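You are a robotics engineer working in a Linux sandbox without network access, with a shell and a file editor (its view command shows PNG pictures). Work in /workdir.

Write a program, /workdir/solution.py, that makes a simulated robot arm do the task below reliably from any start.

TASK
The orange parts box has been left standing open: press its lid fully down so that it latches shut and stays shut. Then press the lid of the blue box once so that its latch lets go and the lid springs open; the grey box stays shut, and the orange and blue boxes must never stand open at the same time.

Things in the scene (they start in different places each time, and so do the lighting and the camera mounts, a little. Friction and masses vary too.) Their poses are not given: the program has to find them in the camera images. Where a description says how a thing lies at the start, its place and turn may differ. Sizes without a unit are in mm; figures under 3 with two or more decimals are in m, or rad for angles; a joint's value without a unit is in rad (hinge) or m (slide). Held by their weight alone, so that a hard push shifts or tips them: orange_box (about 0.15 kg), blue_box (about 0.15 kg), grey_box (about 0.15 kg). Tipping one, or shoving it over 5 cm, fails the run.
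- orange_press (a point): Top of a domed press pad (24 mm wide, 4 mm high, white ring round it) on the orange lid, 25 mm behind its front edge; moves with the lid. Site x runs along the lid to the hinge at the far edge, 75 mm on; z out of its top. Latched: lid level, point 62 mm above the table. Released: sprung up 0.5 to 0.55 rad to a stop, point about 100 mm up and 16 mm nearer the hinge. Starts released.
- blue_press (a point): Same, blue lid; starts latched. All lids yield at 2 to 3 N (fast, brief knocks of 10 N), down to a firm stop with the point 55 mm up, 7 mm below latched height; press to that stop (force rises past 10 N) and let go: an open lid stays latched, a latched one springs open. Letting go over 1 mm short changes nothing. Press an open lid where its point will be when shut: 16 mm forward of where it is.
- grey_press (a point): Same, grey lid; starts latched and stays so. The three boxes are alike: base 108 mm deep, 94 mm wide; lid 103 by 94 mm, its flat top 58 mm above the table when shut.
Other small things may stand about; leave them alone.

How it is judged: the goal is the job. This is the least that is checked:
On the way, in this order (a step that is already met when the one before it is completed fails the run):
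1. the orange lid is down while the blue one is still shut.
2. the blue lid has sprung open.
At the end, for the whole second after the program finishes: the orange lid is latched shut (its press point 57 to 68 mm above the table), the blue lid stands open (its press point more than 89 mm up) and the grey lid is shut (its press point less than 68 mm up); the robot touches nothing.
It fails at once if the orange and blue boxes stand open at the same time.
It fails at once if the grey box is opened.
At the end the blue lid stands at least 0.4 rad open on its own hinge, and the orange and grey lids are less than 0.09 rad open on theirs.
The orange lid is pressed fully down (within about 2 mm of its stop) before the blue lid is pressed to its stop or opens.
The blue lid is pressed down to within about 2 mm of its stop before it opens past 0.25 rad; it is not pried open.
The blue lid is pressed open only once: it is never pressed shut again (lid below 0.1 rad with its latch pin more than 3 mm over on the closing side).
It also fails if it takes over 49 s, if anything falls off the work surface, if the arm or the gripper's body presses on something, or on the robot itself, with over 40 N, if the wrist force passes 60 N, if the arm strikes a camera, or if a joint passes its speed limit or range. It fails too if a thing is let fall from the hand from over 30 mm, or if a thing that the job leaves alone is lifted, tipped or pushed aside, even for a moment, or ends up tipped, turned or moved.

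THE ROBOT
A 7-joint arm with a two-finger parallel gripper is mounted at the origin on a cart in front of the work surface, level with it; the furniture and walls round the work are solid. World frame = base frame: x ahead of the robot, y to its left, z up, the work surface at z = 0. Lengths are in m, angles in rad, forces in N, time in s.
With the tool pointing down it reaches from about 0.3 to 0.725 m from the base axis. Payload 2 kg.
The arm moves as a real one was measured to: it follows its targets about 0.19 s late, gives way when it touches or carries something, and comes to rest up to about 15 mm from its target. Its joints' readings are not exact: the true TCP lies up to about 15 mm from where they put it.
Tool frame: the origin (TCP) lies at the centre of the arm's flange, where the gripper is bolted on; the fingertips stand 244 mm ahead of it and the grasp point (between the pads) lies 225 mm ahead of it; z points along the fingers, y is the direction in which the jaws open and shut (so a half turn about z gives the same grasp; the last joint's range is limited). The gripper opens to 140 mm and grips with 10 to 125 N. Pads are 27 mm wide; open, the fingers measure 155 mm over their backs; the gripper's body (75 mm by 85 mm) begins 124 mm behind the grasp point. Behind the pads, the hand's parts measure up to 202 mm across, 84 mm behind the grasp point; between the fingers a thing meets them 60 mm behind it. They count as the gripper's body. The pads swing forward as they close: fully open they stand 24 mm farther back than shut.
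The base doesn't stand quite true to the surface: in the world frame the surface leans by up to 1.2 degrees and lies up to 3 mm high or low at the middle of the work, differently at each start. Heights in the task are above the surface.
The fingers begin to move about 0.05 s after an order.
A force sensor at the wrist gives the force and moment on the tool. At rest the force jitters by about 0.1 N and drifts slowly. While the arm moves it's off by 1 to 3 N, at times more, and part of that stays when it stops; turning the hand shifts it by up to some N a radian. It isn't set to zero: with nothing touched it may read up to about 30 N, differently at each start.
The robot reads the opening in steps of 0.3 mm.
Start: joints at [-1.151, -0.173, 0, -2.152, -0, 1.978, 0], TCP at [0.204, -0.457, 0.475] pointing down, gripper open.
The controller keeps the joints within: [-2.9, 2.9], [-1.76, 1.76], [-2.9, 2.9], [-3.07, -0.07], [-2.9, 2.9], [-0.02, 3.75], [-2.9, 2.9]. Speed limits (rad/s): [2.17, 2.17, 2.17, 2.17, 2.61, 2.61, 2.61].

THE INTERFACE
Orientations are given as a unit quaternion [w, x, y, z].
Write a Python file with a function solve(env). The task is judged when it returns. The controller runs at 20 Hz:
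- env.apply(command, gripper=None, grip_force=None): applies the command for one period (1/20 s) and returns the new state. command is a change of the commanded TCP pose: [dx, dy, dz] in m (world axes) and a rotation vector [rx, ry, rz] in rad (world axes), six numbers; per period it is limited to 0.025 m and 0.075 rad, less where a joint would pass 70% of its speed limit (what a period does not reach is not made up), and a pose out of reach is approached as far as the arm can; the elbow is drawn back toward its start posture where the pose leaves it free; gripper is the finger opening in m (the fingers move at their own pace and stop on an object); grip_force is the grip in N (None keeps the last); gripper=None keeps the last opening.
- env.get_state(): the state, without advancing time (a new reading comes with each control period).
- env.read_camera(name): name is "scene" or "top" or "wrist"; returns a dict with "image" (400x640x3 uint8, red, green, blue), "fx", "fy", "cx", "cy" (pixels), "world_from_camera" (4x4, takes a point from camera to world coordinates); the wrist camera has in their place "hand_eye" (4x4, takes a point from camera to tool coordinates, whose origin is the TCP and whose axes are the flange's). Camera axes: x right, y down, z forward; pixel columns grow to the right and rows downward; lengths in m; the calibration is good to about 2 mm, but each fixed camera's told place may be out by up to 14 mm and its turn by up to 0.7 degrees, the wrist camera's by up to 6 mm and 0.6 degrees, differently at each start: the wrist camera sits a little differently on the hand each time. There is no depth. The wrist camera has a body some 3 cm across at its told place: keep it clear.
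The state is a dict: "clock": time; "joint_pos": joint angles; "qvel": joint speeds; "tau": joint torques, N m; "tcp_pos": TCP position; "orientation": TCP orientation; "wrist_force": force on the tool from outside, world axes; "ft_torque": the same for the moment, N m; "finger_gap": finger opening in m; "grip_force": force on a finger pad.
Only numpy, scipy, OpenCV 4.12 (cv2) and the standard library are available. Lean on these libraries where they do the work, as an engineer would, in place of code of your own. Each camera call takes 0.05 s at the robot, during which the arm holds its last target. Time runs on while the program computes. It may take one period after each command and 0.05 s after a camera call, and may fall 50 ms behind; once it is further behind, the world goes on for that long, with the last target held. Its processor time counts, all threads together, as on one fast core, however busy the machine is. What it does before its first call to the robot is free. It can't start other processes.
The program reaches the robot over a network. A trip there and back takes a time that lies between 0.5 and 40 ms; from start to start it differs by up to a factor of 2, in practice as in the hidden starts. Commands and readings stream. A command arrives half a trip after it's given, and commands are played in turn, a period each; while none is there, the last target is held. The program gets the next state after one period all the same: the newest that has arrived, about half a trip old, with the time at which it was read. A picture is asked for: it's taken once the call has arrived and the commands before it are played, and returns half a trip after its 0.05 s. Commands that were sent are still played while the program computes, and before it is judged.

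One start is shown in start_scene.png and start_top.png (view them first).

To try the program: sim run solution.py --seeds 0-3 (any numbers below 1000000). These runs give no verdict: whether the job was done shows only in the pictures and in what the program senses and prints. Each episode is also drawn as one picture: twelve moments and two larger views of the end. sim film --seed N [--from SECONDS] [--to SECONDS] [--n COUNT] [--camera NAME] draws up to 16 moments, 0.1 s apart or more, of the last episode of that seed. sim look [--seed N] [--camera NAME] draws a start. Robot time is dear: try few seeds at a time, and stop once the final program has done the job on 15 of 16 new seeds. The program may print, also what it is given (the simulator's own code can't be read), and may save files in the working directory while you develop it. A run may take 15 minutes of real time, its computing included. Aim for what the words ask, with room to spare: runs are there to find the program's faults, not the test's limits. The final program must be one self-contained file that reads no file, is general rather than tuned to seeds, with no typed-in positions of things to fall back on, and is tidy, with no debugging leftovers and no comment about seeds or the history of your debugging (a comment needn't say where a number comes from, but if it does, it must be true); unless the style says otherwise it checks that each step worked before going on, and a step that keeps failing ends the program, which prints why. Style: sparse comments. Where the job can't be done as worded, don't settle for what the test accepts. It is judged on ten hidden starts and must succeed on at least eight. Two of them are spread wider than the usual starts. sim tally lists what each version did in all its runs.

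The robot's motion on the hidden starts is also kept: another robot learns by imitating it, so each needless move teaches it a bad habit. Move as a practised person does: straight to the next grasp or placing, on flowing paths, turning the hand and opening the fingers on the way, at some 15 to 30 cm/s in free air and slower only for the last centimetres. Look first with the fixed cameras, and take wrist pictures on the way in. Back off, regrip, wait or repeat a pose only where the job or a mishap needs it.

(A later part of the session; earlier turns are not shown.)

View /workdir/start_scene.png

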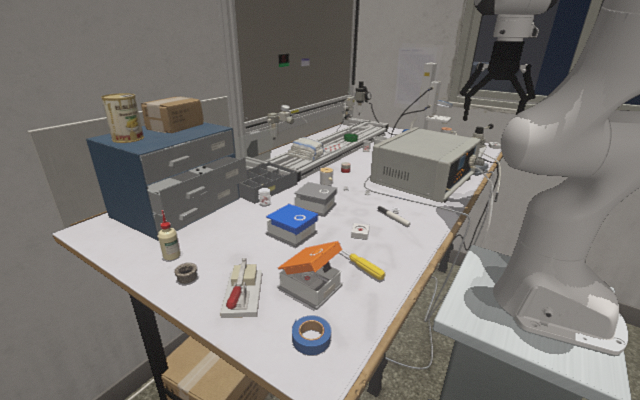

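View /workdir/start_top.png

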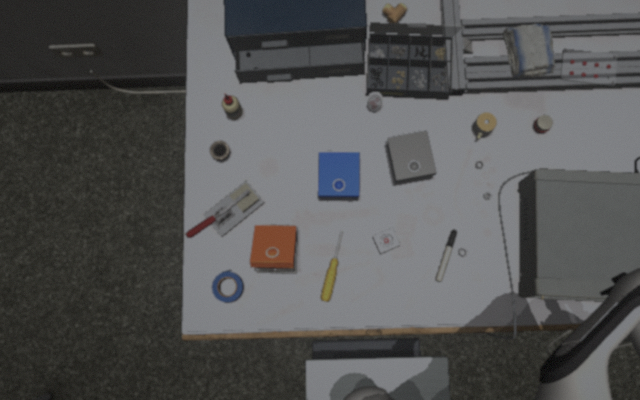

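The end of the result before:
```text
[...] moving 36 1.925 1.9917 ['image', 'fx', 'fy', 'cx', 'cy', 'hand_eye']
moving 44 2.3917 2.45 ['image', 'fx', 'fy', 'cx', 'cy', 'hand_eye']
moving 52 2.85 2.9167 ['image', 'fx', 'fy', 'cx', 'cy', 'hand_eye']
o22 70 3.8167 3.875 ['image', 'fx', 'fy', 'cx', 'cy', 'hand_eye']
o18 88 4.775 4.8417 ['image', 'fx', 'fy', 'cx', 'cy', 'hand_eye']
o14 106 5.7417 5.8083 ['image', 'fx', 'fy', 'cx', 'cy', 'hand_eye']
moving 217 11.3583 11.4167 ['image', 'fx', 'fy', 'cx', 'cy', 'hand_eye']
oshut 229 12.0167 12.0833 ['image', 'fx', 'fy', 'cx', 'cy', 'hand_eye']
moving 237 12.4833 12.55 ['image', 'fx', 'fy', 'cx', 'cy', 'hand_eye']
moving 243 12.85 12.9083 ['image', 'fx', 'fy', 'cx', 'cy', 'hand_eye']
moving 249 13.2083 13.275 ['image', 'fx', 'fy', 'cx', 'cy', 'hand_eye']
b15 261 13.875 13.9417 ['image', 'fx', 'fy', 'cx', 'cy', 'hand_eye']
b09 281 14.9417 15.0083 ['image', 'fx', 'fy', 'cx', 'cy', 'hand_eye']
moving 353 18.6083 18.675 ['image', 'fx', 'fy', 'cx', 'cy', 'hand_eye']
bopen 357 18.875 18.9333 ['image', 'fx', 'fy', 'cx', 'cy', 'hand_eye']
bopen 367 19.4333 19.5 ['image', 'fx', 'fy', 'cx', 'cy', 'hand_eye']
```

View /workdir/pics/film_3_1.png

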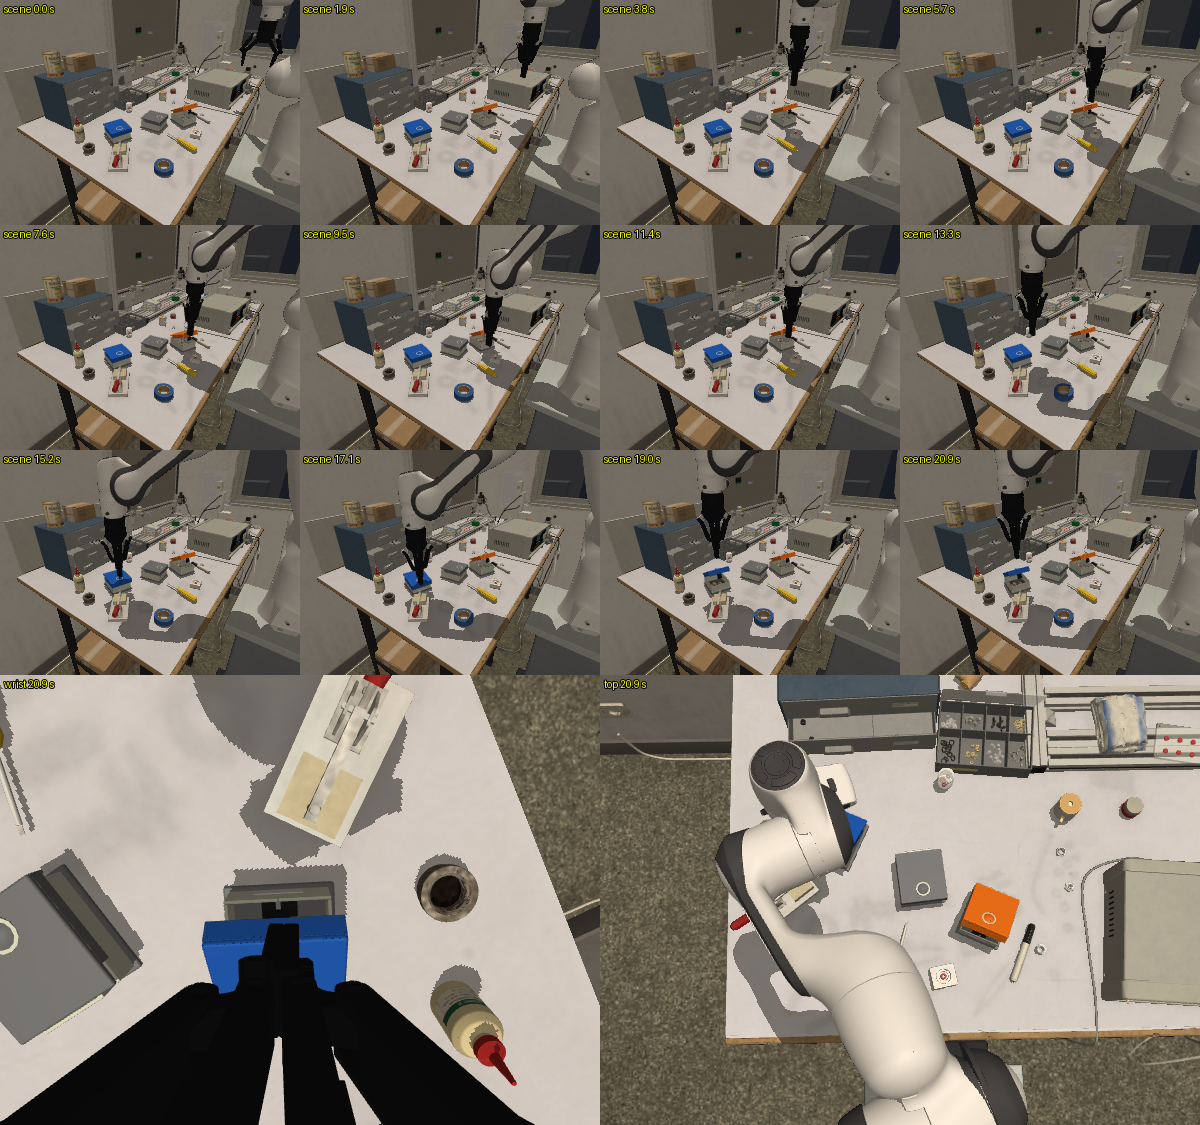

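```bash
cd /workdir; cat > vis.py <<'E'
import cv2
import numpy as np
from scipy.optimize import least_squares
from scipy.spatial.transform import Rotation

# A lid pose is [x, y, z, yaw, opening]: its press point when shut, the heading
# from there to the hinge, and the hinge angle. Shapes are relative to that point.
SHUT_HEIGHT = 0.062
OPEN_ANGLE = 0.525
HINGE = np.array([0.075, 0.0, -0.011])
LID_TOP = -0.004
RING_RADIUS = 0.015
LID_CORNERS = np.array([[x, y, z] for y in (-0.047, 0.047) for x, z in (
    (-0.025, LID_TOP), (0.078, LID_TOP), (0.078, -0.007), (0.066, -0.022), (-0.025, -0.022))])
HUES = {"orange": (5, 19), "blue": (102, 122)}
DARK = 28


class View:
    """One picture, with the camera's pose in the world."""

    def __init__(self, shot, world_from_camera):
        self.hsv = cv2.cvtColor(cv2.GaussianBlur(shot["image"], (3, 3), 0.6), cv2.COLOR_RGB2HSV)
        self.focal = np.array([shot["fx"], shot["fy"]])
        self.centre = np.array([shot["cx"], shot["cy"]])
        self.rot = world_from_camera[:3, :3]
        self.pos = world_from_camera[:3, 3]

    def project(self, points):
        local = (points - self.pos) @ self.rot
        return local[..., :2] / local[..., 2:] * self.focal + self.centre

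    def on_plane(self, pixels, point, normal=(0, 0, 1)):
        flat = (np.atleast_2d(pixels) - self.centre) / self.focal
        rays = np.c_[flat, np.ones(len(flat))] @ self.rot.T
        return self.pos + rays * ((point - self.pos) @ normal / (rays @ normal))[:, None]

    def mask(self, colour):
        low, high = HUES[colour]
        return cv2.inRange(self.hsv, (low, 125, DARK), (high, 255, 255))


def lid_frame(pose):
    heading = Rotation.from_rotvec([0, 0, pose[3]]).as_matrix()
    rot = heading @ Rotation.from_rotvec([0, pose[4], 0]).as_matrix()
    return rot, pose[:3] + (heading - rot) @ HINGE


def outline(view, pose):
    rot, origin = lid_frame(pose)
    corners = view.project(LID_CORNERS @ rot.T + origin)
    return corners[cv2.convexHull(corners.astype(np.float32), returnPoints=False)[:, 0]]


def edge_errors(view, pose, pixels):
    """Distance in pixels from each edge pixel to the lid's outline or its ring."""
    hull = outline(view, pose)
    sides = np.roll(hull, -1, axis=0) - hull
    normals = sides[:, ::-1] * [1, -1] / np.linalg.norm(sides, axis=1)[:, None]
    to_outline = (pixels @ normals.T - (hull * normals).sum(axis=1)).max(axis=1)
    rot, origin = lid_frame(pose)
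    ring = origin + LID_TOP * rot[:, 2]
    radii = np.linalg.norm(view.on_plane(pixels, ring, rot[:, 2]) - ring, axis=1)
    to_ring = (RING_RADIUS - radii) * view.focal[0] / np.linalg.norm(ring - view.pos)
    return np.maximum(to_outline, to_ring) + 0.5


def lid_edges(view, colour, pose):
    """Edge pixels of the coloured patches under the lid, less those hidden by the fingers."""
    _, labels = cv2.connectedComponents(view.mask(colour))
    region = cv2.fillConvexPoly(np.zeros(labels.shape, np.uint8), outline(view, pose).round().astype(np.int32), 1)
    counts = np.bincount(labels[region > 0], minlength=labels.max() + 1)
    counts[0] = 0
    patches = (counts > 0.2 * counts.max())[labels].astype(np.uint8)
    hidden = cv2.dilate((view.hsv[..., 2] < DARK).astype(np.uint8), np.ones((7, 7), np.uint8))
    hidden[[0, -1]] = hidden[:, [0, -1]] = 1
    edges = (patches > cv2.erode(patches, cv2.getStructuringElement(cv2.MORPH_CROSS, (3, 3)))) & (hidden == 0)
    return np.argwhere(edges)[:, ::-1].astype(float)


def fit_lid(view, colour, guess, spread):
    """Refine a pose that is known to within spread. Returns it and the share of edges explained."""
    pixels = lid_edges(view, colour, guess)
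    if len(pixels) < 80:
        return guess, 0.0
    pixels = pixels[::len(pixels) // 200 + 1]
    shift = np.zeros(5)
    for scale in (4.0, 1.0):
        def residuals(u):
            errors = edge_errors(view, guess + u * spread, pixels)
            return np.r_[errors / np.hypot(1, errors / (2 * scale)), 3 * u]
        shift = least_squares(residuals, shift, method="lm", ftol=1e-3, xtol=1e-3, max_nfev=90).x
    pose = guess + shift * spread
    return pose, np.mean(np.abs(edge_errors(view, pose, pixels)) < 2)


def find_lid(view, colour, opening):
    """Search a whole picture for the lid, starting from each ring-sized hole in its colour."""
    contours, tree = cv2.findContours(view.mask(colour), cv2.RETR_CCOMP, cv2.CHAIN_APPROX_NONE)
    rot, origin = lid_frame(np.array([0, 0, SHUT_HEIGHT, 0, opening]))
    ring = origin + LID_TOP * rot[:, 2]
    fits = []
    for i, contour in enumerate(contours):
        parent = tree[0, i, 3]
        if parent < 0 or cv2.contourArea(contour) < 15:
            continue
        centre = view.on_plane(cv2.minEnclosingCircle(contour)[0], ring)[0]
        back = view.on_plane(cv2.minAreaRect(contours[parent])[0], ring)[0] - centre
        yaw = np.arctan2(back[1], back[0])
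        guess = np.r_[centre[:2] - ring[0] * np.array([np.cos(yaw), np.sin(yaw)]), SHUT_HEIGHT, yaw, opening]
        fits.append(fit_lid(view, colour, guess, np.array([0.02, 0.02, 0.001, 0.5, 0.01])))
    return max(fits, key=lambda fit: fit[1], default=(None, 0.0))


def slide_onto_lid(view, colour, pose, reach=60):
    """Shift the pose sideways to where its outline best covers the lid's colour."""
    score = np.where(view.mask(colour) > 0, 1, np.where(view.hsv[..., 2] < DARK, 0, -1)).astype(np.float32)
    hull = outline(view, pose).round().astype(np.int32)
    left, top, width, height = cv2.boundingRect(hull)
    shape = cv2.fillConvexPoly(np.zeros((height, width), np.float32), hull - [left, top], 1.0)
    window = cv2.warpAffine(score, np.float32([[1, 0, reach - left], [0, 1, reach - top]]),
                            (width + 2 * reach, height + 2 * reach))
    best = cv2.minMaxLoc(cv2.matchTemplate(window, shape, cv2.TM_CCORR))[3]
    point = lid_frame(pose)[1]
    moved = view.on_plane(view.project(point) + best - reach, point)[0]
    return pose + np.r_[moved - point, 0, 0]
E
cat > t1.py <<'E'
import pickle,glob,time,sys
from vis import *
np.set_printoptions(precision=1,suppress=True,linewidth=200)
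d=pickle.load(open(sorted(glob.glob('d/q*'))[-1],'rb'))
def draw(im,v,p):
    cv2.polylines(im,[(outline(v,p)*16).astype(np.int32)],True,(0,255,0),1,cv2.LINE_AA,4)
    R,o=lid_frame(p);a=np.linspace(0,6.28,30)
    cv2.polylines(im,[(v.project(np.c_[np.cos(a)*RING_RADIUS,np.sin(a)*RING_RADIUS,a*0+LID_TOP]@R.T+o)*16).astype(np.int32)],True,(0,255,0),1,cv2.LINE_AA,4)
tv=View(d['top'],d['top']['world_from_camera'])
L={}
for c,a in(('orange',OPEN_ANGLE),('blue',0)):
    t=time.time();L[c],q=find_lid(tv,c,a);print(c,L[c]*1e3,q,time.time()-t)
def T(a,b,w):
    M=np.eye(4);M[:3,3]=a['tcp_pos']*(1-w)+b['tcp_pos']*w
    M[:3,:3]=Rotation.from_quat(a['orientation']*(1-w)+b['orientation']*w,scalar_first=True).as_matrix();return M
ims=[]
for i,(tag,a,b,c,n) in enumerate(d['pics']):
    col='orange' if i<10 else 'blue'
    for w in((0,.5,1) if tag=='moving' else (1,)):
        t=time.time()
        v=View(c,T(a,b,w)@c['hand_eye'])
        g=slide_onto_lid(v,col,L[col] if i<13 else L['b'])
        if i<13: p,q=fit_lid(v,col,g,np.array([.03,.03,.01,.1,.02]))
        else: p,q=fit_lid(v,col,L['b'],np.array([.003,.003,.003,.02,.5]))
        print(i,tag,w,g*1e3,p*1e3,round(q,2),round(time.time()-t,3))
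    if i==11:L['b']=p
    im=c['image'].copy();draw(im,v,p);ims.append(im)
ims=[ims[i] for i in(0,1,3,5,9,10,11,13,14)]
cv2.imwrite('m.png',np.vstack([np.hstack(ims[i:i+3]) for i in range(0,len(ims),3)])[...,::-1])
E
OMP_NUM_THREADS=1 python3 t1.py
```

View /workdir/m.png

```text
orange [ 396.8  -57.3   61.9 -380.4  529.1] 0.9567567567567568 0.014615297317504883
blue [ 579.2  236.8   61.9 -393.5   -0. ] 1.0 0.050499916076660156
0 moving 0 [ 405.9  -90.5   61.9 -380.4  529.1] [ 410.8  -93.1   60.  -392.1  528.2] 0.82 0.016
0 moving 0.5 [ 407.6  -81.9   61.9 -380.4  529.1] [ 411.8  -85.1   59.8 -376.9  527.8] 0.82 0.014
0 moving 1 [ 409.5  -75.2   61.9 -380.4  529.1] [ 412.7  -77.2   59.7 -361.6  527.4] 0.82 0.013
1 moving 0 [ 412.5  -93.6   61.9 -380.4  529.1] [ 412.5  -93.3   62.8 -394.7  525.7] 0.83 0.013
1 moving 0.5 [ 413.9  -87.6   61.9 -380.4  529.1] [ 413.9  -87.3   62.7 -382.1  525.8] 0.83 0.012
1 moving 1 [ 415.1  -81.5   61.9 -380.4  529.1] [ 415.3  -81.3   62.5 -369.5  526. ] 0.83 0.012
2 moving 0 [ 415.8  -93.5   61.9 -380.4  529.1] [ 414.8  -91.8   63.  -388.3  527.9] 0.76 0.013
2 moving 0.5 [ 416.8  -88.2   61.9 -380.4  529.1] [ 415.7  -87.4   62.9 -378.   527.9] 0.76 0.011
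2 moving 1 [ 417.4  -83.8   61.9 -380.4  529.1] [ 416.6  -82.9   62.8 -367.7  527.9] 0.76 0.012
3 o22 1 [ 417.6  -90.1   61.9 -380.4  529.1] [ 415.7  -89.4   67.3 -382.5  526.9] 0.9 0.01
4 o18 1 [ 417.2  -89.4   61.9 -380.4  529.1] [ 415.1  -85.9   76.8 -412.   538.2] 0.98 0.012
5 o14 1 [ 417.   -88.7   61.9 -380.4  529.1] [ 415.5  -87.3   67.1 -377.2  527.8] 0.95 0.013
6 moving 0 [ 422.4  -88.    61.9 -380.4  529.1] [ 427.7  -87.9   72.  -404.3  532.2] 1.0 0.017
6 moving 0.5 [ 422.8  -91.7   61.9 -380.4  529.1] [ 431.3  -92.3   70.1 -401.4  531.5] 0.89 0.02
6 moving 1 [ 423.1  -95.6   61.9 -380.4  529.1] [ 435.3  -97.3   66.7 -395.   530.4] 0.82 0.02
7 oshut 1 [ 432.7  -95.    61.9 -380.4  529.1] [ 428.1  -89.7   80.7 -432.2  533.1] 0.99 0.013
8 moving 0 [ 431.9  -96.    61.9 -380.4  529.1] [ 431.   -96.    66.8 -416.5  521.7] 0.8 0.022
8 moving 0.5 [ 433.2  -89.8   61.9 -380.4  529.1] [ 434.9  -90.6   65.6 -421.8  520.9] 0.79 0.022
8 moving 1 [ 434.8  -82.9   61.9 -380.4  529.1] [ 438.9  -85.4   64.1 -427.   520.1] 0.77 0.024
9 moving 0 [ 426.5  -98.3   61.9 -380.4  529.1] [ 430.8  -96.6   69.  -411.6  524.6] 0.78 0.015
9 moving 0.5 [ 430.5  -89.    61.9 -380.4  529.1] [ 435.8  -86.1   69.  -420.9  523.4] 0.78 0.015
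9 moving 1 [ 434.3  -78.8   61.9 -380.4  529.1] [ 440.7  -75.6   69.  -430.1  522.3] 0.78 0.016
10 moving 0 [ 602.4  206.3   61.9 -393.5   -0. ] [ 604.5  208.1   57.8 -394.2   -4.3] 0.9 0.014
10 moving 0.5 [ 607.6  214.9   61.9 -393.5   -0. ] [ 610.3  216.9   57.9 -402.6   -4.1] 0.9 0.013
10 moving 1 [ 612.9  223.3   61.9 -393.5   -0. ] [ 616.1  225.7   58.  -411.    -3.9] 0.9 0.013
11 b15 1 [ 603.5  208.6   61.9 -393.5   -0. ] [ 604.6  208.8   60.1 -397.3    1.3] 0.98 0.012
12 b09 1 [ 600.9  210.8   61.9 -393.5   -0. ] [ 602.2  210.8   61.7 -391.3   -1.1] 0.98 0.012
13 moving 0 [ 610.9  207.2   60.1 -397.3    1.3] [ 606.5  210.7   59.6 -417.9  218.3] 0.98 0.014
13 moving 0.5 [ 612.8  207.1   60.1 -397.3    1.3] [ 605.3  211.6   60.  -417.5  299.9] 1.0 0.015
13 moving 1 [ 614.1  205.6   60.1 -397.3    1.3] [ 603.8  212.5   61.1 -416.1  371. ] 0.99 0.019
14 bopen 1 [ 624.6  198.2   60.1 -397.3    1.3] [ 601.7  205.1   60.6 -397.5  186.4] 0.5 0.018
15 bopen 1 [ 624.9  199.    60.1 -397.3    1.3] [ 606.2  211.    60.9 -417.4  523.6] 1.0 0.017
```

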